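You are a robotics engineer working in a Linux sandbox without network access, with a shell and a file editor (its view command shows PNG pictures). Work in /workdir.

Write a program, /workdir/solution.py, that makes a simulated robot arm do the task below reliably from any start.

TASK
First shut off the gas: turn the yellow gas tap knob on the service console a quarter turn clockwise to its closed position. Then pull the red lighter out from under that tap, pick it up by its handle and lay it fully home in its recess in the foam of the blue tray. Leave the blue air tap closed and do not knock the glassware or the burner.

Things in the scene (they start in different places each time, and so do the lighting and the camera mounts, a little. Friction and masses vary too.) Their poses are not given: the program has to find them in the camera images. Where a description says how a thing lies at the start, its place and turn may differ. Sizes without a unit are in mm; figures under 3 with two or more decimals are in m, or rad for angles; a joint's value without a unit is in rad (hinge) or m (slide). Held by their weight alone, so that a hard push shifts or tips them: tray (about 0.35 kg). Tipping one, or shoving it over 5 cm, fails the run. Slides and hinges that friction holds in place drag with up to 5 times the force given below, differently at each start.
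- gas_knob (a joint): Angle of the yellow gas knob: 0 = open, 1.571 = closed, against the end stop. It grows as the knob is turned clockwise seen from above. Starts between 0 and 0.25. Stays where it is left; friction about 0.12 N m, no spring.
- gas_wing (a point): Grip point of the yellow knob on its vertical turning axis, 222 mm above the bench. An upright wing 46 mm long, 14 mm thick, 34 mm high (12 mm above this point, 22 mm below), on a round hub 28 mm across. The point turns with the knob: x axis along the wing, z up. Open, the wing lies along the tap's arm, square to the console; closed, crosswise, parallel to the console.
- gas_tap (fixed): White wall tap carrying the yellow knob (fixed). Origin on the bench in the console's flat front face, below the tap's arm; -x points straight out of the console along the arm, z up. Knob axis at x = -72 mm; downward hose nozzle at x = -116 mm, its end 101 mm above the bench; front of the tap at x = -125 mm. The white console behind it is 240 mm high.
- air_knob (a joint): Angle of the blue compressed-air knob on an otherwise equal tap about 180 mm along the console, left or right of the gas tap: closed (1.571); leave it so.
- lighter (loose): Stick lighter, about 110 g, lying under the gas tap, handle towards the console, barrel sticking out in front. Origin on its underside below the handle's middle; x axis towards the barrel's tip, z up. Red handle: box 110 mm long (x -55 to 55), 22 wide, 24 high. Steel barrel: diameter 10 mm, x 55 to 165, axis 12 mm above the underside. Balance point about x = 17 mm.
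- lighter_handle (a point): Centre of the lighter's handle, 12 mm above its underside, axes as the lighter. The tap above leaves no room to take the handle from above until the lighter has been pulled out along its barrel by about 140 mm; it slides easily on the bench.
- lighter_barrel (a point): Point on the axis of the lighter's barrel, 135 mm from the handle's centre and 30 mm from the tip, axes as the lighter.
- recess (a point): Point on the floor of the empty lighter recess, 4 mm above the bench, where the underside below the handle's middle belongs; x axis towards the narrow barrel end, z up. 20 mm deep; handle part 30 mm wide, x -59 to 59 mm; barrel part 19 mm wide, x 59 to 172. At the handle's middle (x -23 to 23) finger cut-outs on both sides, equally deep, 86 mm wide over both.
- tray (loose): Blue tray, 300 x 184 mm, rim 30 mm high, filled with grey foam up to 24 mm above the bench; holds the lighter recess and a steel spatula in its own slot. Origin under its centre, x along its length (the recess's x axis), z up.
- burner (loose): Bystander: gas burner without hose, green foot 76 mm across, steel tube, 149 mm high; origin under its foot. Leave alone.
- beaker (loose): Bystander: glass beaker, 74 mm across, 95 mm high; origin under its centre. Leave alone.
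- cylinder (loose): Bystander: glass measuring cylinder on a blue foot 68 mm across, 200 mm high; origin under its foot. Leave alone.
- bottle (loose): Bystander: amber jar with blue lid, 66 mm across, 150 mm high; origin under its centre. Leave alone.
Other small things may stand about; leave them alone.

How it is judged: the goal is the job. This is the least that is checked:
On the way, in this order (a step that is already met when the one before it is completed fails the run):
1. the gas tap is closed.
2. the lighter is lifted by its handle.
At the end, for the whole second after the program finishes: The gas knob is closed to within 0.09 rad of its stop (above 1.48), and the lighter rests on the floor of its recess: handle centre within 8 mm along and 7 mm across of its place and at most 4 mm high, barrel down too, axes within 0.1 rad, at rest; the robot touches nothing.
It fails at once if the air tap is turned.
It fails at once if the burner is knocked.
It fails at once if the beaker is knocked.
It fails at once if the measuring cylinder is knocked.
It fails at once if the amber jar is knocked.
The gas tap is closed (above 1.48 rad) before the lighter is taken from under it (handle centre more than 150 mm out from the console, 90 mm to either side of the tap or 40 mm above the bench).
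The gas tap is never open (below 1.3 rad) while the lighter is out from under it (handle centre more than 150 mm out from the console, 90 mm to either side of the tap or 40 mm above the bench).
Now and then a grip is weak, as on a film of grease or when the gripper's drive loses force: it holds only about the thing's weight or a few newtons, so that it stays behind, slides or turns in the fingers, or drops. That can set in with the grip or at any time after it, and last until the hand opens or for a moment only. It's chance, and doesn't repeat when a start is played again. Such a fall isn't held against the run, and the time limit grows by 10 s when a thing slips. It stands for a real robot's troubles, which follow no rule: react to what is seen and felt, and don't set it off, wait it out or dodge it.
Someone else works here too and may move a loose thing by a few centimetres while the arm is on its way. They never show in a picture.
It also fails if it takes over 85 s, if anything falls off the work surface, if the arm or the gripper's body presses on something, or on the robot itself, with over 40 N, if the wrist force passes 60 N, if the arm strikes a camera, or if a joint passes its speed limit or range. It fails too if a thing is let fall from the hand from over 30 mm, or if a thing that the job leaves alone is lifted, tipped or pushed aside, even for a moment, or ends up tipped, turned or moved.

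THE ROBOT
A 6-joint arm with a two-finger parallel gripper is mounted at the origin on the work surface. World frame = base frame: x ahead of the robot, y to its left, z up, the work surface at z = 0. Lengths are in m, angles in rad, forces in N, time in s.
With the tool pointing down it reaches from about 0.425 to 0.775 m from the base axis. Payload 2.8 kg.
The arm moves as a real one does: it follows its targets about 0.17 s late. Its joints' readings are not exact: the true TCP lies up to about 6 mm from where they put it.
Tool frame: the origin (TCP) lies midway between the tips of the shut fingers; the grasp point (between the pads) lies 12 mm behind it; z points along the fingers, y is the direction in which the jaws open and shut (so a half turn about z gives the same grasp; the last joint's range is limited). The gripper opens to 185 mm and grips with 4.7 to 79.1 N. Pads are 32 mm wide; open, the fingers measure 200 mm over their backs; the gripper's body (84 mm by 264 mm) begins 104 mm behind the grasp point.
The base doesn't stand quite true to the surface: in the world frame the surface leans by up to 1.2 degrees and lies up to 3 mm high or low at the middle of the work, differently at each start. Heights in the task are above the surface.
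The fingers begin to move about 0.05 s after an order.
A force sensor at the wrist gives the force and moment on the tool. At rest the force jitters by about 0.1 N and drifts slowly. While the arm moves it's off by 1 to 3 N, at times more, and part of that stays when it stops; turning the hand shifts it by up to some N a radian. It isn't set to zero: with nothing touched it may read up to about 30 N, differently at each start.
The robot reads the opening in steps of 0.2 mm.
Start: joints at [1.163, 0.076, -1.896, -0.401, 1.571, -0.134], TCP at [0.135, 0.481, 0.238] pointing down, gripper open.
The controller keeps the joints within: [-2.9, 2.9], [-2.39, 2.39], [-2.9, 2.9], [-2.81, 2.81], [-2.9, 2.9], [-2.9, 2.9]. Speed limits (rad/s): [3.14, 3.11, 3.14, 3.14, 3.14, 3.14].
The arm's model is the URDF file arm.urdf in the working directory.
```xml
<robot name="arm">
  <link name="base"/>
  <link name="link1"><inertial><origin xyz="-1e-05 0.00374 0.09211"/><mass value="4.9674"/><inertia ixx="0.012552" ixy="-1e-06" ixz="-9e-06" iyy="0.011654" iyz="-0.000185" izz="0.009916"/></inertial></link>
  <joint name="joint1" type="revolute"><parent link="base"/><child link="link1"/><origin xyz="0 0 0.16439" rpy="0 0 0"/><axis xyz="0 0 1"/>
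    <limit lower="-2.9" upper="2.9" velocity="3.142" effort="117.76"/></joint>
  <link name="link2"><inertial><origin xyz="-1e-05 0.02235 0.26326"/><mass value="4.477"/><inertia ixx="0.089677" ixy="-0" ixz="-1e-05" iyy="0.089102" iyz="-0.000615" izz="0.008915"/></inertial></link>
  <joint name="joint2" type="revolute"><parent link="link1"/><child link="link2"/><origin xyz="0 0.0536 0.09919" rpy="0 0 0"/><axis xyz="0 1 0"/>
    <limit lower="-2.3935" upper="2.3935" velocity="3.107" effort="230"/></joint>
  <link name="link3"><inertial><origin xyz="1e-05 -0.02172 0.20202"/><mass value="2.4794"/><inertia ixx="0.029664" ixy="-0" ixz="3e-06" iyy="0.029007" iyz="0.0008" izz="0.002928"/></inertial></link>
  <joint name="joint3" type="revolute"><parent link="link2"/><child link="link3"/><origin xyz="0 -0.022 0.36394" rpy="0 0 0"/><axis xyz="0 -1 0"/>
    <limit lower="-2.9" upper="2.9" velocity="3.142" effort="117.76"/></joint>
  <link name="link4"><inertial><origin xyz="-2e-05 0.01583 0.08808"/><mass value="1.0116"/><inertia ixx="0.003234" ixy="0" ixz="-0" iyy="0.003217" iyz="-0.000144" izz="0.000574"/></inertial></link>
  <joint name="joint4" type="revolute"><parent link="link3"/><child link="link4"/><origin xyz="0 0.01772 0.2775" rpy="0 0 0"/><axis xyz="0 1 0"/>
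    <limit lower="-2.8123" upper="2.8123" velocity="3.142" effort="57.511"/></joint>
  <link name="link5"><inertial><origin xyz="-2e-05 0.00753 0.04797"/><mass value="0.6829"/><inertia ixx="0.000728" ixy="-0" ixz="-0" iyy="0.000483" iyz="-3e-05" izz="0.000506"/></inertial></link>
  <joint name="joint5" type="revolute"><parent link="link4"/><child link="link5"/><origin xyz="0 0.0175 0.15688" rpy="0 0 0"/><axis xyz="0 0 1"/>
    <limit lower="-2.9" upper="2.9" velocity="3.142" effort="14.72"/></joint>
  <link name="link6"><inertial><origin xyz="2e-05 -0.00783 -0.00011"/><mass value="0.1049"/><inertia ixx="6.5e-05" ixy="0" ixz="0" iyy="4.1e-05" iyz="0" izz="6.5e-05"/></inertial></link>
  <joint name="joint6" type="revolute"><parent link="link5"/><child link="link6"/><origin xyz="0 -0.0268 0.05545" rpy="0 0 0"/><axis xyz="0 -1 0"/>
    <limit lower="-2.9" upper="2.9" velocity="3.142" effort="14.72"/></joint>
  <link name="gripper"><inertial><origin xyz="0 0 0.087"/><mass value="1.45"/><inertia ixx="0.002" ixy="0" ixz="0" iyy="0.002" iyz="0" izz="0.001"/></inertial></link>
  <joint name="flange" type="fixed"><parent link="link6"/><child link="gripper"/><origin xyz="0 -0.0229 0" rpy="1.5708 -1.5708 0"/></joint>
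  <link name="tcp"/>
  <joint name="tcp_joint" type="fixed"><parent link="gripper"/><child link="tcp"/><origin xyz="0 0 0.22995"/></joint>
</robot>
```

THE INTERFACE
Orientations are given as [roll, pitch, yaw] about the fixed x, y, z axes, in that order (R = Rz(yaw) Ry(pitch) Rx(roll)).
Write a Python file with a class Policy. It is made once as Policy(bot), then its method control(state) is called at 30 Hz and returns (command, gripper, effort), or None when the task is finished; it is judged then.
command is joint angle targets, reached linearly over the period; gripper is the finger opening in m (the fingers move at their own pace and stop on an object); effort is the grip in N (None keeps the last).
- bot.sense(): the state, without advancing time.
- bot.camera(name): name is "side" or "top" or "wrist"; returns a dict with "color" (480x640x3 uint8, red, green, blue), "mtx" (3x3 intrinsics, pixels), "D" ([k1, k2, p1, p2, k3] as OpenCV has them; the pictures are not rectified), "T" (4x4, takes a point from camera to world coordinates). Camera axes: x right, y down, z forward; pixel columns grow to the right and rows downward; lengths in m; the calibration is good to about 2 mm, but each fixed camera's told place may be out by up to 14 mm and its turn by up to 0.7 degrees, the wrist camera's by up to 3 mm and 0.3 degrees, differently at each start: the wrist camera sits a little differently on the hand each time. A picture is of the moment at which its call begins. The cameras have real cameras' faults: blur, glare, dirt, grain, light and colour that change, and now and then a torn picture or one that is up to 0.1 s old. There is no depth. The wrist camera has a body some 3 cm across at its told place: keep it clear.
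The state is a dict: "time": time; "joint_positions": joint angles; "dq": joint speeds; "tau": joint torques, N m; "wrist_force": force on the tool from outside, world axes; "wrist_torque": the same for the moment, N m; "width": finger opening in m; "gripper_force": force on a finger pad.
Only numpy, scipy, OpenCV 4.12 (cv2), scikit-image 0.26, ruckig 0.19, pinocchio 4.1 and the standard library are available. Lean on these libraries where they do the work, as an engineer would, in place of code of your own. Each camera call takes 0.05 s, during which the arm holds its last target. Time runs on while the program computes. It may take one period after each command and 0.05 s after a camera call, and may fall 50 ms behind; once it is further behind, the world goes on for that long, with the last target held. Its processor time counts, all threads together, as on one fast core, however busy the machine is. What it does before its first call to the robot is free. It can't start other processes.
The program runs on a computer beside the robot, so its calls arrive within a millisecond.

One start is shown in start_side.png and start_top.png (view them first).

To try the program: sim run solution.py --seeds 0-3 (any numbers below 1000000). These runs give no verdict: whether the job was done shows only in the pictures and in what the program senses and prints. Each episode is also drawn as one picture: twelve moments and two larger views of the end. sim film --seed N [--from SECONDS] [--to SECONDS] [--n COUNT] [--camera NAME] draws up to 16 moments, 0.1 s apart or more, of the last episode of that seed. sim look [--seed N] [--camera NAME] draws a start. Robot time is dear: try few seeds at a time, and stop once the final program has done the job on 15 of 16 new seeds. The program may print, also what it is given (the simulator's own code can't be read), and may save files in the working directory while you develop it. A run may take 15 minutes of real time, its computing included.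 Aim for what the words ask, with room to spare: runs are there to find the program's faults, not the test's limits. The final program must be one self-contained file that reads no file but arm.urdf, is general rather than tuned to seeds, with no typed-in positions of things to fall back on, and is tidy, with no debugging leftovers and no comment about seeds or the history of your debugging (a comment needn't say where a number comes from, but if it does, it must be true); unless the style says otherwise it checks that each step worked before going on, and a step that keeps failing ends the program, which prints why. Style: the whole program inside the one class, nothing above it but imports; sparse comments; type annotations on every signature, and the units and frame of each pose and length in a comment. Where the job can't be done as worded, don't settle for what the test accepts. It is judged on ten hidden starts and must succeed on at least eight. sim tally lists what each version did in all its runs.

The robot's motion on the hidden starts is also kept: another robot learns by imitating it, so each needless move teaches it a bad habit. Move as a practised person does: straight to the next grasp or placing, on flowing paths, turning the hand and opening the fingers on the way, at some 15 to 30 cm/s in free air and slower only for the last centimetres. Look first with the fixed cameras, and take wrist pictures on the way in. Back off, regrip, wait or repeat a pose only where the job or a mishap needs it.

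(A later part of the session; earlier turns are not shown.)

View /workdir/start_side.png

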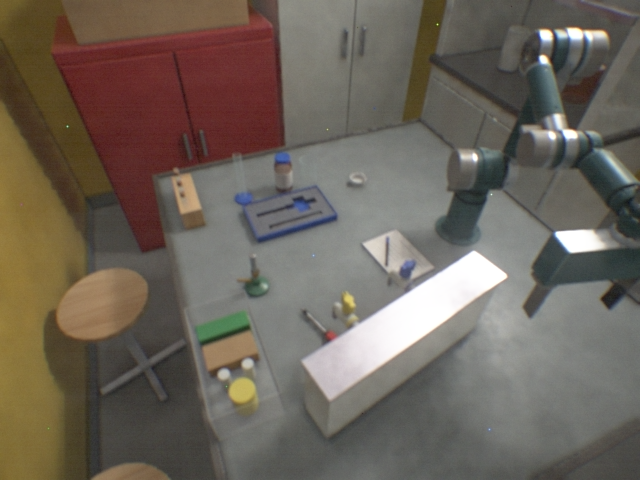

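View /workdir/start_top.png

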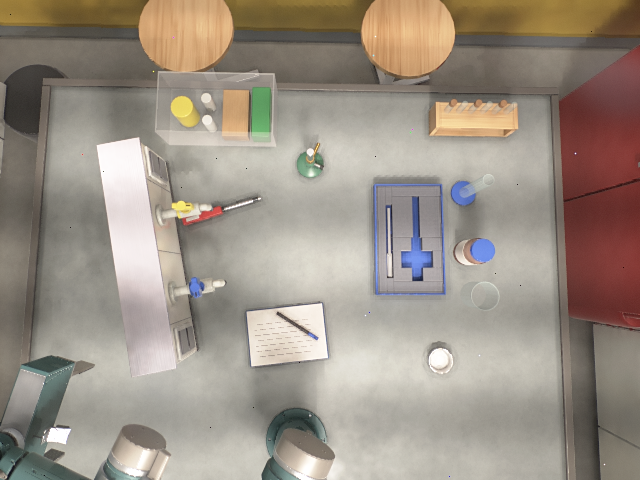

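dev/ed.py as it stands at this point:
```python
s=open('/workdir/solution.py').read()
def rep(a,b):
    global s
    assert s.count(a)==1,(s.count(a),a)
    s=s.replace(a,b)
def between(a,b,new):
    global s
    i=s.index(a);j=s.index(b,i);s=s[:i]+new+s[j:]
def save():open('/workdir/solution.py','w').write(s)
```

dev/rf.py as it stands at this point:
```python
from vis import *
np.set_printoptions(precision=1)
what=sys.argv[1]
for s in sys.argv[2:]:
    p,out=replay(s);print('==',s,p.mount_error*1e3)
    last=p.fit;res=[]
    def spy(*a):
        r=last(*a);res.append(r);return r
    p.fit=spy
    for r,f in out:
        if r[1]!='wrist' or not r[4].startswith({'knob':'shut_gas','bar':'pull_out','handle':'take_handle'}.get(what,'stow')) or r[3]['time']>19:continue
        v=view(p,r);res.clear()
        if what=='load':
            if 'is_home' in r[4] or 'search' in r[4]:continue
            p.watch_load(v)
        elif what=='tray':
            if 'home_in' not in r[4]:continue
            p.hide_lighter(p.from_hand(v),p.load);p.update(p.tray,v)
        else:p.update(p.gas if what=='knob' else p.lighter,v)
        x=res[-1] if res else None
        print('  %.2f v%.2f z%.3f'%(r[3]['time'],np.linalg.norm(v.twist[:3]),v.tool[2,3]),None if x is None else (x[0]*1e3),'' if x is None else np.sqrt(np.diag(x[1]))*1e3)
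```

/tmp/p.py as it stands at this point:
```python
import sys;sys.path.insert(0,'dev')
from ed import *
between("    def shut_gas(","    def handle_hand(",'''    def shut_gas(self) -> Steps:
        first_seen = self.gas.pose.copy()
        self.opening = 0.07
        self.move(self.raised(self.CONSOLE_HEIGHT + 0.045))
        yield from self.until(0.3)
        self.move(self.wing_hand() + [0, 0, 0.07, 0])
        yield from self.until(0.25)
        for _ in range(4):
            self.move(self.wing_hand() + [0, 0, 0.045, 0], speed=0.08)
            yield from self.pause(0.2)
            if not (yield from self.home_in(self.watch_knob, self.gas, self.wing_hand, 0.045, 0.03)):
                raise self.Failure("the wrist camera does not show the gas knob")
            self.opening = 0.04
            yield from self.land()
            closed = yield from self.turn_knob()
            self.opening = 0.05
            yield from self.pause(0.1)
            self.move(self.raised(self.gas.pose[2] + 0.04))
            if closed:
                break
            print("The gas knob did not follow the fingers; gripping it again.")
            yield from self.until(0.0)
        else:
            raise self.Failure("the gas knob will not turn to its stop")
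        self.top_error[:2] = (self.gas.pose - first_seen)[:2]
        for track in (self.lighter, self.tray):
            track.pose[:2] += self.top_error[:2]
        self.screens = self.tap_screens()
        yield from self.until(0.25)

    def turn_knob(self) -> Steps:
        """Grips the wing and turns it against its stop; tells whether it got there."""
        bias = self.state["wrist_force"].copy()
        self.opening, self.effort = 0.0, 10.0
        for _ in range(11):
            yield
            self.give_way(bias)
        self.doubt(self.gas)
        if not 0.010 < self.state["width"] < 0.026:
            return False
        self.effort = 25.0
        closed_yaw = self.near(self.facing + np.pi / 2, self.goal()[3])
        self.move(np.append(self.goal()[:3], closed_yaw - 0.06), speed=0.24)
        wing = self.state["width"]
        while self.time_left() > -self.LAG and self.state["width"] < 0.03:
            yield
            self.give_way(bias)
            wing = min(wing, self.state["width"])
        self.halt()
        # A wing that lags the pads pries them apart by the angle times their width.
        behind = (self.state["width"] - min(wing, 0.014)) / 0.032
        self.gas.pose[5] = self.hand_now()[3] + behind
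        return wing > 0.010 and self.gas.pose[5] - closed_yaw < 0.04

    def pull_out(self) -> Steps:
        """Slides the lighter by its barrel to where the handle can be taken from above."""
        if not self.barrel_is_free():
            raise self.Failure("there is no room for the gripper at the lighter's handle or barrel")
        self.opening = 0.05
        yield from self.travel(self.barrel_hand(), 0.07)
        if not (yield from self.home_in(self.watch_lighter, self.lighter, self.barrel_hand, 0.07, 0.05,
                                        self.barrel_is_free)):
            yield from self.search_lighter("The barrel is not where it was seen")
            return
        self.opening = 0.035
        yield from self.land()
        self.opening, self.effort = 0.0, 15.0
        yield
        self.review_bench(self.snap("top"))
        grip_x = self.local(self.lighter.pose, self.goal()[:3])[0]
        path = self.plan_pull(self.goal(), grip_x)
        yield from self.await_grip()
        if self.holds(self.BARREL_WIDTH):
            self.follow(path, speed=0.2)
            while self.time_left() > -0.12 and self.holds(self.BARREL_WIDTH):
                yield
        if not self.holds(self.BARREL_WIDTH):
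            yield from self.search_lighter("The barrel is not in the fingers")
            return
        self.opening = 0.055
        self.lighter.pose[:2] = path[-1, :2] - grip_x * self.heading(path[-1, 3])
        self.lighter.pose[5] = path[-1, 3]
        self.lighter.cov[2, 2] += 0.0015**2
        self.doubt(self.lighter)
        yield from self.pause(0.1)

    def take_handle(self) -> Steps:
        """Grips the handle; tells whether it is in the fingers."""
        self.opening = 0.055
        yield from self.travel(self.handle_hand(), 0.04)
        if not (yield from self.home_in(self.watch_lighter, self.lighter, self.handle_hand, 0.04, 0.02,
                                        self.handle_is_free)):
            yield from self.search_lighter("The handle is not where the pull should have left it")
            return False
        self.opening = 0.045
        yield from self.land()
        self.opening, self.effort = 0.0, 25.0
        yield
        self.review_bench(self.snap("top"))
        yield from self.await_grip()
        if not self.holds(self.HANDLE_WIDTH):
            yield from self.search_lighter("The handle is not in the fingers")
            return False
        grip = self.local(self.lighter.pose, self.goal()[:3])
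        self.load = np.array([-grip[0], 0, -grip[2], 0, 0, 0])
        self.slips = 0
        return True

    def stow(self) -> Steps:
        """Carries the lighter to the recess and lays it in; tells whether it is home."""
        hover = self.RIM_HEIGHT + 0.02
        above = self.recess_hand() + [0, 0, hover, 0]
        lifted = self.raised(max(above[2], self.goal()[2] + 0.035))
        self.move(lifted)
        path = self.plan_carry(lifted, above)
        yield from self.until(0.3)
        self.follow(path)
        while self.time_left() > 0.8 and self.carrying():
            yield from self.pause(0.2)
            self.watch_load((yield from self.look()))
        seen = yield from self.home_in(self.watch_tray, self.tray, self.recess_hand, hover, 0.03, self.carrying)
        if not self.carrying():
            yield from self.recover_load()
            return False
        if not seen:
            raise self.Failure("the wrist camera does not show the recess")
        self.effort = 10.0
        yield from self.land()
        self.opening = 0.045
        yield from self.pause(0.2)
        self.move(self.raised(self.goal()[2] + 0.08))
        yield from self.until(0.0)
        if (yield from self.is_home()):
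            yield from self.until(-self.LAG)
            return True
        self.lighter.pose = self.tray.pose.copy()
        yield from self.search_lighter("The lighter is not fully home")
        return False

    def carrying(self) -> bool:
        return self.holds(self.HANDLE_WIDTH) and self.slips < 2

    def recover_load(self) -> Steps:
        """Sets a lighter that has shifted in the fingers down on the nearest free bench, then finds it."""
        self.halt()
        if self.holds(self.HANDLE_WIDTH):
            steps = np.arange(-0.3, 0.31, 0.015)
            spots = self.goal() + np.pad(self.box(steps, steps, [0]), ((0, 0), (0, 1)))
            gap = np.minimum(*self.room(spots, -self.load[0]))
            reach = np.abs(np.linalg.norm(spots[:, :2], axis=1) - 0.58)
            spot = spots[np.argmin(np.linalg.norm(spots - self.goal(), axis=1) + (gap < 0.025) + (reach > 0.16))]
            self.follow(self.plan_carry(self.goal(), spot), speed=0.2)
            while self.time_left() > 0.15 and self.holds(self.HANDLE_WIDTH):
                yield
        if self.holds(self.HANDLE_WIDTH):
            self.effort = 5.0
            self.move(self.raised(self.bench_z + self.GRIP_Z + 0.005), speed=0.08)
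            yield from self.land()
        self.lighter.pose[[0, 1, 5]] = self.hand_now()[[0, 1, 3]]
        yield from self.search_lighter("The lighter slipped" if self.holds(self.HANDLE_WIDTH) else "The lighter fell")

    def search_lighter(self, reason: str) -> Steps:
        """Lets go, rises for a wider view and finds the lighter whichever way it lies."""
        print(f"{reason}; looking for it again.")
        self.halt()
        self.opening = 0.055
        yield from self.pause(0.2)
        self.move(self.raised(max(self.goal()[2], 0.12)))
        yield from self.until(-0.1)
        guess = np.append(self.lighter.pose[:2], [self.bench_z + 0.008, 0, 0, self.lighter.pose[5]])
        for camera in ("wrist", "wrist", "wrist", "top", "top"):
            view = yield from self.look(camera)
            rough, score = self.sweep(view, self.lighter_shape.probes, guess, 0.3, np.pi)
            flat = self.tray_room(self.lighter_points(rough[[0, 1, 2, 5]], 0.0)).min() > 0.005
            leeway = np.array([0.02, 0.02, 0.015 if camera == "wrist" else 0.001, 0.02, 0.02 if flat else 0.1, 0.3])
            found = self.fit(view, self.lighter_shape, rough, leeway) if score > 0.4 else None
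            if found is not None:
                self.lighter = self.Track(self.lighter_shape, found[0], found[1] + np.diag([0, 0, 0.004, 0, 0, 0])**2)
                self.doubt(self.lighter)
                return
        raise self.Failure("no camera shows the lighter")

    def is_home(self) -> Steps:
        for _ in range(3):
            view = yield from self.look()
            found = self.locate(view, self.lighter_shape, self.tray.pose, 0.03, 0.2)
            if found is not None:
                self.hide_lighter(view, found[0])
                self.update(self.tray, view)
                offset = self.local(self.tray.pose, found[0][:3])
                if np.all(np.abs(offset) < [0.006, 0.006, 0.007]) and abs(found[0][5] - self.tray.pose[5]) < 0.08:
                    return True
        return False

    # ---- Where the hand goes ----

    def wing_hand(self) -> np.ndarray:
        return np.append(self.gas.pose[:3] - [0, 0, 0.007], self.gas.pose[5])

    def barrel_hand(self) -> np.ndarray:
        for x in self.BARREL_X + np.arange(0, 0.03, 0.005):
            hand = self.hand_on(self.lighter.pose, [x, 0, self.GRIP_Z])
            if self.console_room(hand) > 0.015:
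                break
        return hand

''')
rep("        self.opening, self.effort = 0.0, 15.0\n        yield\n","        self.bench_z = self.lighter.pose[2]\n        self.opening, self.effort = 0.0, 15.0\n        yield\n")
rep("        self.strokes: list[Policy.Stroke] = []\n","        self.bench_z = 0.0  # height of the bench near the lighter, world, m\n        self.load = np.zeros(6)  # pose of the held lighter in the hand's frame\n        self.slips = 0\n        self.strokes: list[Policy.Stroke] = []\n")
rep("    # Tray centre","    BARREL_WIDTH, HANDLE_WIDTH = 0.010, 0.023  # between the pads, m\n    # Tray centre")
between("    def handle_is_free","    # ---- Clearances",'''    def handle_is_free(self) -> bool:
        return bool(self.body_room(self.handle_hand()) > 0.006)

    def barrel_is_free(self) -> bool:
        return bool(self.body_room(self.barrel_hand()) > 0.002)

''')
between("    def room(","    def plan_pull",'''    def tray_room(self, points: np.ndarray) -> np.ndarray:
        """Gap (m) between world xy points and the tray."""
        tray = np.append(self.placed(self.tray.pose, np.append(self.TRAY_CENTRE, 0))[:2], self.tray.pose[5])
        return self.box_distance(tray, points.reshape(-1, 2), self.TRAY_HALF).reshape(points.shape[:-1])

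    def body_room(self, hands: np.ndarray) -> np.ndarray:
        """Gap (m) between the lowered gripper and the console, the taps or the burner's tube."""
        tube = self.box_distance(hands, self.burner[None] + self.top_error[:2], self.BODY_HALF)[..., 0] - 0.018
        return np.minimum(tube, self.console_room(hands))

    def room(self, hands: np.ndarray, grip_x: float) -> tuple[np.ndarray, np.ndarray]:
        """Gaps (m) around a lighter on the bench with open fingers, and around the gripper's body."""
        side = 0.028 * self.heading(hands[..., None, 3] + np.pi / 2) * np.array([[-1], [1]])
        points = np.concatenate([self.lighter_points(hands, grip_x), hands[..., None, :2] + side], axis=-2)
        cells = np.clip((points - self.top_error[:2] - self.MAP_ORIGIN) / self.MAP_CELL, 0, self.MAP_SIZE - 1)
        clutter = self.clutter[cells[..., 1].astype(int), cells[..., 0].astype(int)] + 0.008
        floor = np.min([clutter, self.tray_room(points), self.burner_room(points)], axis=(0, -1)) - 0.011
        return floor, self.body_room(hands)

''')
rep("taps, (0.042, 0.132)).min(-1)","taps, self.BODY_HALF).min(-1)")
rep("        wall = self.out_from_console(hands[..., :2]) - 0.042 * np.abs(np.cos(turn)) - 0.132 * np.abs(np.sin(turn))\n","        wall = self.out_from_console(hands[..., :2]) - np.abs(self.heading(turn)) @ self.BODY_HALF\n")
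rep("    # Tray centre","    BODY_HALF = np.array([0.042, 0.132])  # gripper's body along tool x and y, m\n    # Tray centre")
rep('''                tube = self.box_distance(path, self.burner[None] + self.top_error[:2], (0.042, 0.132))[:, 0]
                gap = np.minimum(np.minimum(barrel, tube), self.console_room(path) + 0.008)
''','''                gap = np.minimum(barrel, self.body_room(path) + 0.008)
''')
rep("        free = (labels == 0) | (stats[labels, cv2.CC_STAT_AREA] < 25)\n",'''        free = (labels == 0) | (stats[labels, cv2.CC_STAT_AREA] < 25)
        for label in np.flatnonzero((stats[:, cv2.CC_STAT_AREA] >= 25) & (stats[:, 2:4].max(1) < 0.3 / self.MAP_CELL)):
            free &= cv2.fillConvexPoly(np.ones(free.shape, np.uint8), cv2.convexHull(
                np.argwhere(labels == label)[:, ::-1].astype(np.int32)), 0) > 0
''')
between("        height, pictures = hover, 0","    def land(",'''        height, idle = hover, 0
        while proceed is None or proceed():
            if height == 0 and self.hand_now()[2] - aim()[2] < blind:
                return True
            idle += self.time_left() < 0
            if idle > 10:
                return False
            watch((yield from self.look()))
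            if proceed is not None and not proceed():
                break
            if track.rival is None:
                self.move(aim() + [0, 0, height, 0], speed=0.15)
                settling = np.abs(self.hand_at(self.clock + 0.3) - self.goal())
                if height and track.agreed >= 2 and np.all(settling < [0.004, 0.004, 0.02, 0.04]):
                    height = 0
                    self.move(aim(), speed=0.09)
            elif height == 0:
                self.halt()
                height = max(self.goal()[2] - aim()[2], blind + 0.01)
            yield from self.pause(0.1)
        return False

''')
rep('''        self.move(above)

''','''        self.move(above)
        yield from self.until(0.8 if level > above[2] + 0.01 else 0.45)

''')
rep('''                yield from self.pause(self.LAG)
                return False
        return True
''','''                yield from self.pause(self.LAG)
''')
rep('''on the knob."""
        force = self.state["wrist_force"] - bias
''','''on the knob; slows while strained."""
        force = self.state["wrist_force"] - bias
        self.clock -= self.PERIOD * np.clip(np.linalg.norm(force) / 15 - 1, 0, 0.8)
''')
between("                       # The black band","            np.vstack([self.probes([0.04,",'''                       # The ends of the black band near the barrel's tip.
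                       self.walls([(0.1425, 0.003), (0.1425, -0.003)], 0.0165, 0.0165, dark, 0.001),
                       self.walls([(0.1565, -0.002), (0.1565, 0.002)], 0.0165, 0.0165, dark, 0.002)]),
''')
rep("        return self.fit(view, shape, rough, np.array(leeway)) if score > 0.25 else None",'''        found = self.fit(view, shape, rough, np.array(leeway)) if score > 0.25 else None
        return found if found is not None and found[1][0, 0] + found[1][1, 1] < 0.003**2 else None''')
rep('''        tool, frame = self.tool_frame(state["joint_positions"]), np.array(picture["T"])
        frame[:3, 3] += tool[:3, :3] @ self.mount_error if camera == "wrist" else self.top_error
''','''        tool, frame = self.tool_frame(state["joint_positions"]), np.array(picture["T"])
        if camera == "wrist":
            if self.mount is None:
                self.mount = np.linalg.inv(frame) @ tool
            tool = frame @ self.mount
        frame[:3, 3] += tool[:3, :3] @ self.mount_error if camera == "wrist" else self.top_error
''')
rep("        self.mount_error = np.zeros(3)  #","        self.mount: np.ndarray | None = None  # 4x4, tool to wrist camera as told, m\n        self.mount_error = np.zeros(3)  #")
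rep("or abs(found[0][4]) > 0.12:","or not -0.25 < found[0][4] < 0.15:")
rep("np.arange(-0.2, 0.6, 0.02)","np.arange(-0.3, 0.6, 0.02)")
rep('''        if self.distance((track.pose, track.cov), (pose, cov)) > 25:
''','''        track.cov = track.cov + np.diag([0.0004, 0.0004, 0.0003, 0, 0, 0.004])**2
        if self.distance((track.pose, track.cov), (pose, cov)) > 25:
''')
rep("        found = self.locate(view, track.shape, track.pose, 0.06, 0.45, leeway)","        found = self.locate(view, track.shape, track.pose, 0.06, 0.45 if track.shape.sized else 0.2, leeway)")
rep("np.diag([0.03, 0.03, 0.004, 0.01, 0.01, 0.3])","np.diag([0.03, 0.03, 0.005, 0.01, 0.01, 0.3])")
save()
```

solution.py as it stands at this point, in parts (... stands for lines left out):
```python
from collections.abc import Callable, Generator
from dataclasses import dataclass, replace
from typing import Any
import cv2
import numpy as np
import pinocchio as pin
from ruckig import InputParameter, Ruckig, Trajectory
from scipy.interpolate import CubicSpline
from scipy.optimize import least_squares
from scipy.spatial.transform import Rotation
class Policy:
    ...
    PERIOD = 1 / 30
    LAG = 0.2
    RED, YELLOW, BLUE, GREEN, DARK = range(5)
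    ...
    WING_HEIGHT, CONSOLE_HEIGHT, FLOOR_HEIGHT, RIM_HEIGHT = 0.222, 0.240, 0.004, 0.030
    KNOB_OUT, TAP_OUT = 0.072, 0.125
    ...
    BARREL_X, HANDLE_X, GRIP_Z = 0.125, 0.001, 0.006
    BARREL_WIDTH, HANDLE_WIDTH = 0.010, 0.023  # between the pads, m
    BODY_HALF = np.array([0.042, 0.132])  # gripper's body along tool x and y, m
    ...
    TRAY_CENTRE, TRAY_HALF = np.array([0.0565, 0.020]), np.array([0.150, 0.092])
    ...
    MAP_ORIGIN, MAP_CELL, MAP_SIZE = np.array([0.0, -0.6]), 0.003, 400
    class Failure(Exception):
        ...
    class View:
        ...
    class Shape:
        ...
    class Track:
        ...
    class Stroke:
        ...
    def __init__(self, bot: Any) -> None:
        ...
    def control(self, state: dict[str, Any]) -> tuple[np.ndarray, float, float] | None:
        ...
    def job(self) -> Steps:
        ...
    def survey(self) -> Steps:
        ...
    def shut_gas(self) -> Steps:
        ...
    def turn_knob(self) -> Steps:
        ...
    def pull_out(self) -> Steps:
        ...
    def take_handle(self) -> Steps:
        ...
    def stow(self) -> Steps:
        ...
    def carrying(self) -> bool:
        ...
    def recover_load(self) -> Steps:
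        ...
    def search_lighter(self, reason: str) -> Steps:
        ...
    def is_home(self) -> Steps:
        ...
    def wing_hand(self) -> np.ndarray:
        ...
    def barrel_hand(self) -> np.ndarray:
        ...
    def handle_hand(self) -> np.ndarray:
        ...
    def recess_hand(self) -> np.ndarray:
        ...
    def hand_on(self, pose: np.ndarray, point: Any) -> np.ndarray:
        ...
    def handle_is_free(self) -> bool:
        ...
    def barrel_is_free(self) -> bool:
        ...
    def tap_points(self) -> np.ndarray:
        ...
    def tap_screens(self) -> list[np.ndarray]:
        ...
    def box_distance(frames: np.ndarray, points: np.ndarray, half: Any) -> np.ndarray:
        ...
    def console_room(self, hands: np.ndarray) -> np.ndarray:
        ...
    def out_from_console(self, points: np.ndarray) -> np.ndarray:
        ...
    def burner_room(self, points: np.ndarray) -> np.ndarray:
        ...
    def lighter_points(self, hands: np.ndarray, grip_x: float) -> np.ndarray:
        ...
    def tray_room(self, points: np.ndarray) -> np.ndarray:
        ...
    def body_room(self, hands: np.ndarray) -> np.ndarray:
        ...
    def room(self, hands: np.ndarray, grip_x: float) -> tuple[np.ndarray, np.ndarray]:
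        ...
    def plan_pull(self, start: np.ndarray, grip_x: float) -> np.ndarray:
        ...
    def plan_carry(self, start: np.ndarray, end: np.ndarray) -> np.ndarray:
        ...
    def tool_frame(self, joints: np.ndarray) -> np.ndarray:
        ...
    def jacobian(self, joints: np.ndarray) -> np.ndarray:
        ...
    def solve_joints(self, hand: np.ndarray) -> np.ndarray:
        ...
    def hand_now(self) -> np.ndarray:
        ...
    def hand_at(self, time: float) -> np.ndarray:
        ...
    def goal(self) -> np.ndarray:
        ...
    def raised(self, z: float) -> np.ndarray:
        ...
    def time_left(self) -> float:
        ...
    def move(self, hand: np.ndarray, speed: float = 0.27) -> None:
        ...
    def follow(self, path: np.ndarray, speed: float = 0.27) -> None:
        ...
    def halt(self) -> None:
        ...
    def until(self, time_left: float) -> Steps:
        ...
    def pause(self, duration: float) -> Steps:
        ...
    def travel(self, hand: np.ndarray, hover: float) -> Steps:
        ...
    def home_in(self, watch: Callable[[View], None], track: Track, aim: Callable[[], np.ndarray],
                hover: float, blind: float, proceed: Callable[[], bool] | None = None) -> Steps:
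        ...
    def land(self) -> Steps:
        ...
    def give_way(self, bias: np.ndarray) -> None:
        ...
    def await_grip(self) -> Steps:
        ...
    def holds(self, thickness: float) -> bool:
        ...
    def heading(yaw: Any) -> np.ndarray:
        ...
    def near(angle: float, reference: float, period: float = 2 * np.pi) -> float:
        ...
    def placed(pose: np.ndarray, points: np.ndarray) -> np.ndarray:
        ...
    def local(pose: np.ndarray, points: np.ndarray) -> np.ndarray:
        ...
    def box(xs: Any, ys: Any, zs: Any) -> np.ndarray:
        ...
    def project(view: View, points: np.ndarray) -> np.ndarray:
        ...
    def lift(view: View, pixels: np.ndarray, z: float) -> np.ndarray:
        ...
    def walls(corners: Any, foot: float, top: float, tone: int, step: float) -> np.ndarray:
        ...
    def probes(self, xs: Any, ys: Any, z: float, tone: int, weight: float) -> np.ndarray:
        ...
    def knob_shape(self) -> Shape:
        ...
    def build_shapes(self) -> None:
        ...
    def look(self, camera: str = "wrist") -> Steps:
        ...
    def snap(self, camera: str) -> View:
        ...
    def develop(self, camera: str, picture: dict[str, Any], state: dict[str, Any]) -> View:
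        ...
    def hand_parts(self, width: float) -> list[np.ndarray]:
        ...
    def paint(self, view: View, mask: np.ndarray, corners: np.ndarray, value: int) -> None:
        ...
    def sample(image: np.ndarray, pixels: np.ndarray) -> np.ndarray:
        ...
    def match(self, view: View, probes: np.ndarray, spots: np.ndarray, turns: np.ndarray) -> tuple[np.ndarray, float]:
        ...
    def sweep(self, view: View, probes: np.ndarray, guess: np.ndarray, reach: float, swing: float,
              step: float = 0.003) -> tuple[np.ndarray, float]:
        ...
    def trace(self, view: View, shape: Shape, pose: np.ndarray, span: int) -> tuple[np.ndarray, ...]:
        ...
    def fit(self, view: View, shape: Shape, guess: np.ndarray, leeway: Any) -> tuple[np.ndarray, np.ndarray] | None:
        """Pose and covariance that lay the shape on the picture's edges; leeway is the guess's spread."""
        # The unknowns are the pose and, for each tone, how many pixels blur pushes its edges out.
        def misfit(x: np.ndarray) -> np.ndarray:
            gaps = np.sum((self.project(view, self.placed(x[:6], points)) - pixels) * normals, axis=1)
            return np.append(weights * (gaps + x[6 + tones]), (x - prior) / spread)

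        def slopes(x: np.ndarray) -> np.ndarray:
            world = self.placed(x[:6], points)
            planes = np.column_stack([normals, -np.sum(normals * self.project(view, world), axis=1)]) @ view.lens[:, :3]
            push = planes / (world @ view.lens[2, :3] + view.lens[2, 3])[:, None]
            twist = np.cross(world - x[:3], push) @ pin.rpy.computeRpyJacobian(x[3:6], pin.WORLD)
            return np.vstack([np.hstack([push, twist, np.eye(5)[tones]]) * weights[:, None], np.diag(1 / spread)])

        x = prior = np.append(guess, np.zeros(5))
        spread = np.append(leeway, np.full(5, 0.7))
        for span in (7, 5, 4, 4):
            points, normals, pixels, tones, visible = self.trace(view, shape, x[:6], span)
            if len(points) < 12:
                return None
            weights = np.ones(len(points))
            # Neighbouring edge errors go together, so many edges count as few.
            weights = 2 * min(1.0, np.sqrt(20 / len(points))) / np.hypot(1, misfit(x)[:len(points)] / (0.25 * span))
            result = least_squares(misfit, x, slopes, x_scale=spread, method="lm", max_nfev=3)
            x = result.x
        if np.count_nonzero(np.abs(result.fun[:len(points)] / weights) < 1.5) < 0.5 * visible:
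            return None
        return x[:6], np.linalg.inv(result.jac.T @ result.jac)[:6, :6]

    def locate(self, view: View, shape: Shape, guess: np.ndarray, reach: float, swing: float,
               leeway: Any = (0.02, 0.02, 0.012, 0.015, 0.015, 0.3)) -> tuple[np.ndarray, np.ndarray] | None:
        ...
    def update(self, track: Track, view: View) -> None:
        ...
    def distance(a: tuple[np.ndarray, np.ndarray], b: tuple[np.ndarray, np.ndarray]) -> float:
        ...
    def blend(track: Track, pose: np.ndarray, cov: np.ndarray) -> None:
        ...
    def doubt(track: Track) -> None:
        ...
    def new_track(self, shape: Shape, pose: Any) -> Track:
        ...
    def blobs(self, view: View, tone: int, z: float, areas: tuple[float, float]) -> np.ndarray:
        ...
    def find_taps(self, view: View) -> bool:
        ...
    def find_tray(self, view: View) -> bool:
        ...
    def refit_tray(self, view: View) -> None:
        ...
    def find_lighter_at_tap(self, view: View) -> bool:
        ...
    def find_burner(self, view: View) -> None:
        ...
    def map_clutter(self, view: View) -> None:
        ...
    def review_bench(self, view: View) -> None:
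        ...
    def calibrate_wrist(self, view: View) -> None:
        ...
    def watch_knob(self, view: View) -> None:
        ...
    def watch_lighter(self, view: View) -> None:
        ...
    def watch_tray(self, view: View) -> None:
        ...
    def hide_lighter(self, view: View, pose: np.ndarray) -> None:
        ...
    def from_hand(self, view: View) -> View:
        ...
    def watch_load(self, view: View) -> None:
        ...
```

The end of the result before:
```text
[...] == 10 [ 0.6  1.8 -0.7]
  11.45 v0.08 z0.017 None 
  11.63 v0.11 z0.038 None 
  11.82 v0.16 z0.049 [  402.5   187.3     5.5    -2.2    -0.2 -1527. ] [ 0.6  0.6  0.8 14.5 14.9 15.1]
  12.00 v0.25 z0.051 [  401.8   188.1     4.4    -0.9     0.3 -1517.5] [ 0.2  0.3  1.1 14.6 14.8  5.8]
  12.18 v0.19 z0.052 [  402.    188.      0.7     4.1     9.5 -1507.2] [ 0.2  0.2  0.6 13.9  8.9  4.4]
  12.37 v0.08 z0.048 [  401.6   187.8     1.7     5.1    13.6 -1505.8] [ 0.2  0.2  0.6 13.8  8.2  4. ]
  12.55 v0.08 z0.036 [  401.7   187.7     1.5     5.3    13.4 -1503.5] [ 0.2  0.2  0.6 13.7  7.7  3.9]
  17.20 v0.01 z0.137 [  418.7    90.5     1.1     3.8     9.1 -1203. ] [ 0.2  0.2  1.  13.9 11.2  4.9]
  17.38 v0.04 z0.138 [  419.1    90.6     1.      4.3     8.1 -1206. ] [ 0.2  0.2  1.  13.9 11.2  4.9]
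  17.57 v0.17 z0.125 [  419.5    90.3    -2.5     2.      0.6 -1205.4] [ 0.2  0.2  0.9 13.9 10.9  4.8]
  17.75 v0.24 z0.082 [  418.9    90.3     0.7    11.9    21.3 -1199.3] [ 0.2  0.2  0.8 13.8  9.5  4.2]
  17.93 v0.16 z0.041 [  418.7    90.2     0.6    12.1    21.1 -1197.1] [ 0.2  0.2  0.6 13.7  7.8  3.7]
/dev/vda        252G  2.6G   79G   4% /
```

```bash
cd /workdir; cat > /tmp/p.py <<'E'
import sys;sys.path.insert(0,'dev')
from ed import *
rep("[(0.1425, 0.003), (0.1425, -0.003)]","[(0.143, 0.0025), (0.143, -0.0025)]")
rep("[(0.1565, -0.002), (0.1565, 0.002)], 0.0165, 0.0165, dark, 0.002","[(0.157, -0.0025), (0.157, 0.0025)], 0.0165, 0.0165, dark, 0.001")
rep("np.full(5, 0.7))","[0.7, 0.7, 0.7, 0.7, 2.0])")
save()
E
python /tmp/p.py;  python dev/rf.py bar 5 6 7 8 9 10 11| cut -c1-75;python dev/rf.py handle 5 6 10 | cut -c1-75; python dev/rf.py load 5 6 7 8 9 10 11 | awk 'NR%3==0 || /==/' | cut -c1-75
```

```text
== 5 [-2.4 -0.7 -2.2]
  7.66 v0.11 z0.262 [  558.8   268.5    -2.2    -1.6     0.2 -1355.2] [ 2.5
  7.84 v0.11 z0.261 [  560.8   269.6    -2.1    -0.8     0.4 -1385.2] [ 1.8
  8.03 v0.15 z0.249 [  561.    269.5     3.2    -0.6     0.1 -1363.6] [ 1.5
  8.21 v0.25 z0.210 [  563.4   269.8     1.8    -1.3     0.4 -1368.8] [ 0.5
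  8.39 v0.25 z0.161 [  560.7   269.3     1.1    -1.8     0.3 -1333.8] [ 0.3
  8.57 v0.25 z0.112 [  561.8   273.1   -16.6    -1.4    -0.1 -1358. ] [ 0.3
  8.76 v0.15 z0.072 [  559.8   268.3     4.6     0.4    -0.3 -1317.8] [ 0.8
== 6 [-0.1 -1.   1.7]
  7.91 v0.12 z0.266 [  449.7   252.     -0.     -2.5     0.3 -1286.4] [ 2.6
  8.09 v0.11 z0.264 [  450.9   251.8     5.2    -2.5    -0.1 -1281.8] [ 1.8
  8.28 v0.16 z0.252 [  450.6   251.4     6.3    -1.5    -0.1 -1242.8] [ 1. 
  8.46 v0.25 z0.213 [  450.3   249.8     9.6    -0.2    -0.4 -1225.7] [ 0.5
  8.64 v0.26 z0.164 [  450.5   251.8     3.3    -1.1     0.3 -1235.3] [ 0.4
  8.82 v0.22 z0.116 [  450.9   251.     -5.9    -1.4     0.3 -1237.2] [ 0.4
  9.01 v0.11 z0.085 [  450.9   249.5     9.     -1.4     0.2 -1239.4] [ 0.5
  9.19 v0.08 z0.069 [  452.1   252.1    -0.4    -0.5    -0.9 -1266.5] [ 0.8
== 7 [-0.5  0.4  0.9]
  7.38 v0.10 z0.264 [  392.6   319.7    -1.9    -0.8     0.2 -1300.5] [ 2.4
  7.56 v0.11 z0.262 [  394.8   320.5     1.     -0.4    -0.3 -1325.6] [ 1.9
  7.74 v0.15 z0.248 [  395.1   321.      1.7    -0.3    -0.5 -1317.1] [ 1. 
  7.92 v0.24 z0.211 [  396.2   321.      1.2    -0.2    -0.2 -1311.1] [ 0.4
  8.11 v0.23 z0.165 [  398.4   320.5    -8.1     1.4    -1.4 -1315.9] [ 0.3
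  8.29 v0.25 z0.118 [  397.7   321.5    -0.      1.4    -1.2 -1326.4] [ 0.3
  8.47 v0.16 z0.077 [  398.2   320.8     1.4     3.1    -0.9 -1338.9] [ 0.5
== 8 [ 0.7  0.9 -0.9]
  8.22 v0.12 z0.260 [  572.1   267.5   -10.7    -2.      1.2 -1494.6] [ 0.4
  8.40 v0.11 z0.260 [  573.3   268.5    -8.4    -1.6     1.7 -1492.8] [ 0.6
  8.58 v0.17 z0.244 [  573.9   269.1    -5.9    -1.3     1.5 -1481.8] [ 0.9
  8.77 v0.26 z0.204 [  574.7   269.4    -5.2    -2.8     1.5 -1484.3] [ 0.5
  8.95 v0.26 z0.154 [  575.1   269.4    -5.9    -3.      1.4 -1474.6] [ 0.3
  9.13 v0.25 z0.105 [  575.6   269.5    -5.3    -3.4     0.6 -1484.3] [ 0.3
  9.32 v0.15 z0.065 [  576.1   269.3    -4.5    -2.9     0.5 -1499.2] [ 0.6
== 9 [-0.2 -1.3 -0.4]
  7.87 v0.11 z0.262 [  553.6   262.7   -12.1    -1.6     1.6 -1608.2] [ 1.1
  8.05 v0.11 z0.261 [  553.1   265.6    -5.3    -1.6     1.7 -1563.3] [ 0.9
  8.23 v0.20 z0.245 [  553.1   265.4    -6.1    -0.7    -6.8 -1548.8] [ 0.4
  8.42 v0.25 z0.206 [  553.5   265.6    -5.1    -5.6    -7.8 -1553.5] [ 0.3
  8.60 v0.26 z0.156 [  554.    265.2    -1.1    -1.6    -0.8 -1559. ] [ 0.2
  8.78 v0.25 z0.106 [  554.3   265.9    -4.3    -1.2    -2.3 -1571.1] [ 0.3
  8.97 v0.15 z0.066 [  555.4   265.2    -1.6    -3.     -3.  -1601. ] [ 0.6
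== 10 [0.2 1.7 0. ]
  7.00 v0.11 z0.264 [  404.1   319.4     1.5    -1.5    -0.2 -1677.5] [ 2.2
  7.18 v0.12 z0.263 [  405.4   319.4     4.5    -0.9    -0.2 -1684.8] [ 1.3
  7.37 v0.15 z0.249 [  405.7   319.3     6.8    -1.1    -0.2 -1665.2] [ 0.9
  7.55 v0.25 z0.210 [  405.    318.7     7.9    -2.1     0.1 -1640.6] [ 0.3
  7.73 v0.25 z0.162 [  405.5   318.9     6.2    -2.      1.2 -1648.6] [ 0.3
  7.92 v0.25 z0.112 [  405.8   318.3     6.6    -1.8     0.4 -1657.2] [ 0.3
  8.10 v0.16 z0.072 [  406.3   318.7     5.1    -2.8     0.4 -1674.7] [ 0.6
  8.28 v0.09 z0.050 [  406.6   317.8     6.7    -2.8    -0.  -1689.6] [ 2.1
== 11 [ 1.4 -1.3 -1. ]
  7.67 v0.12 z0.257 [  526.4   262.    -14.1    -2.2     1.1 -1964.4] [ 0.3
  7.85 v0.12 z0.256 [  527.9   262.5   -13.     -2.      1.8 -1968.3] [ 0.3
  8.03 v0.19 z0.240 [  528.8   263.    -11.4    -1.4     1.7 -1953.2] [ 0.6
  8.22 v0.25 z0.201 [  529.8   262.9   -10.3    -1.2     1.4 -1961.3] [ 0.4
  8.40 v0.26 z0.160 [  530.9   263.2   -12.4    -1.7     1.2 -1963.7] [ 0.4
  8.58 v0.25 z0.101 [  530.6   262.7    -9.9    -0.5     0.7 -1952.3] [ 0.4
  8.77 v0.15 z0.061 [  531.9   261.9   -14.6     0.8     0.3 -1987.3] [ 0.6
== 5 [-2.4 -0.7 -2.2]
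  11.53 v0.09 z0.012 None 
  11.71 v0.12 z0.036 None 
  11.89 v0.16 z0.049 [  583.8   150.4     3.8     1.     -0.1 -1307.8] [ 0.
  12.07 v0.26 z0.048 [  584.6   152.     -0.5     0.1     0.9 -1334.5] [ 0.
  12.26 v0.19 z0.049 [  584.8   152.2    -2.6     1.5     5.9 -1345.4] [ 0.
  12.44 v0.05 z0.049 [  584.3   152.1     0.8     6.3    20.7 -1343.3] [ 0.
  12.62 v0.10 z0.035 [  584.3   151.8     0.9    10.1    31.3 -1344.1] [ 0.
== 6 [-0.1 -1.   1.7]
  12.26 v0.09 z0.014 None 
  12.44 v0.13 z0.039 [ 524.3  133.2    4.9    0.3    0.3 -459.6] [ 1.1  2. 
  12.62 v0.17 z0.052 [ 525.7  135.2    4.8    0.3    0.2 -522.2] [ 0.8  1. 
  12.81 v0.24 z0.051 [ 523.3  134.9    0.8    0.7   -1.1 -460.6] [ 0.4  0.3
  12.99 v0.18 z0.052 [ 522.7  135.1   -1.2   10.5   21.8 -448.6] [ 0.1  0.2
  13.18 v0.04 z0.049 [ 523.4  134.3   -0.    11.1   25.7 -448.1] [ 0.2  0.2
  13.36 v0.10 z0.038 [ 523.3  134.1    1.    11.1   26.1 -449.3] [ 0.2  0.2
  18.49 v0.01 z0.137 [ 521.4  106.2    2.7   11.6   26.7 -390.6] [ 0.2  0.2
  18.68 v0.03 z0.138 [ 521.1  106.5    1.3    7.9   19.8 -385.7] [ 0.2  0.2
  18.86 v0.17 z0.126 [ 521.9  105.9   -0.1    9.9   23.  -399. ] [ 0.2  0.2
== 10 [0.2 1.7 0. ]
  11.45 v0.08 z0.017 None 
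  11.63 v0.11 z0.038 None 
  11.82 v0.16 z0.049 [  402.5   187.9     4.5    -2.2    -0.2 -1526.7] [ 0.
  12.00 v0.25 z0.051 [  401.9   188.6     3.3    -1.2     0.6 -1517.5] [ 0.
  12.18 v0.19 z0.052 [  402.    188.4     0.      4.6    12.9 -1507. ] [ 0.
  12.37 v0.08 z0.048 [  401.7   188.      1.1     5.7    17.1 -1505.6] [ 0.
  12.55 v0.08 z0.036 [  401.7   187.9     1.      5.7    17.3 -1503.4] [ 0.
  17.20 v0.01 z0.137 [  418.6    90.7     0.3     4.8    12.1 -1203. ] [ 0.
  17.38 v0.04 z0.138 [  419.1    90.9     0.3     5.5    11.4 -1205.9] [ 0.
  17.57 v0.17 z0.125 [  419.5    90.5    -3.2     3.      4.  -1205.3] [ 0.
  17.75 v0.24 z0.082 [  418.8    90.5     0.1    12.8    24.7 -1199.2] [ 0.
  17.93 v0.16 z0.041 [  418.7    90.4     0.1    12.6    25.2 -1196.9] [ 0.
== 5 [-2.4 -0.7 -2.2]
  14.31 v0.24 z0.060 [-0.4  0.2 -6.1  1.  55.   1.3] [ 0.4  0.2  1.   5.  1
  15.16 v0.27 z0.060 [-0.7  0.3 -6.2  1.1 42.5  0.6] [ 0.4  0.2  1.   5.  1
  15.61 v0.27 z0.062 [-0.5  0.4 -6.2  1.  48.7 -2.3] [ 0.4  0.2  1.   5.  1
  16.16 v0.05 z0.054 [-1.1  0.1 -6.1  0.9 38.6  1.2] [ 0.4  0.2  1.   5.  1
== 6 [-0.1 -1.   1.7]
  14.76 v0.12 z0.048 [ -1.7  -0.2  -6.6   1.6 102.9  20. ] [0.2 0.2 1.  5. 
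== 7 [-0.5  0.4  0.9]
  14.14 v0.12 z0.047 [-1.1  0.8 -6.3  1.1 29.5 12. ] [0.1 0.2 1.  5.  8.7 3
  14.99 v0.27 z0.059 [-0.7  0.8 -6.2  1.  37.8 11.7] [0.1 0.2 1.  5.  8.3 3
  15.54 v0.27 z0.060 [-0.9  0.3 -6.2  0.6 36.1 15.5] [0.1 0.2 1.  5.  8.4 3
  16.09 v0.03 z0.061 [-0.9  0.  -6.2  0.5 34.4 13.3] [0.1 0.2 1.  5.  8.4 3
  16.64 v0.09 z0.046 [-1.  -0.1 -6.2  0.3 34.3 13.8] [0.1 0.2 1.  5.  8.4 3
== 8 [ 0.7  0.9 -0.9]
  15.25 v0.24 z0.060 [-1.1 -0.4 -6.3  0.6 10.3  5.6] [ 0.5  0.2  1.   5.  1
  15.70 v0.27 z0.060 [-1.  -0.5 -6.3  0.5  4.1  8.5] [0.1 0.2 1.  5.  9.  3
  16.25 v0.09 z0.050 [-1.1 -0.7 -6.3  0.2  4.3  7. ] [ 0.5  0.2  1.   5.  1
== 9 [-0.2 -1.3 -0.4]
  14.58 v0.24 z0.060 [-1.   0.1 -6.4  1.  14.1  6.4] [ 0.4  0.2  1.   5.  1
  15.23 v0.27 z0.059 [-1.2  0.2 -6.3  1.  13.  -0. ] [ 0.4  0.2  1.   5.  1
  15.78 v0.28 z0.061 [-1.5  0.3 -6.2  0.6  1.1  6.2] [ 0.5  0.2  1.   5.  1
  16.33 v0.07 z0.049 [-1.2  0.2 -6.2  0.8  7.5  2.7] [ 0.5  0.2  1.   5.  1
== 10 [0.2 1.7 0. ]
  14.23 v0.24 z0.060 [-1.1  0.1 -6.4  0.9 22.5 12.3] [0.1 0.2 1.  5.  8.6 3
== 11 [ 1.4 -1.3 -1. ]
  14.60 v0.24 z0.059 [-0.5  0.4 -6.3  0.9 -9.5  6. ] [0.1 0.2 1.  5.  9.2 3
  15.45 v0.28 z0.060 [-0.5  0.4 -6.3  0.7 -8.7 10. ] [0.1 0.2 1.  5.  9.2 3
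  15.90 v0.29 z0.060 [ -0.9   0.3  -6.2   0.4 -12.7   9.8] [0.1 0.2 1.  5. 
  16.45 v0.08 z0.044 [ -0.9   0.4  -6.    0.2 -16.5  -4.3] [0.1 0.2 1.  5.
```

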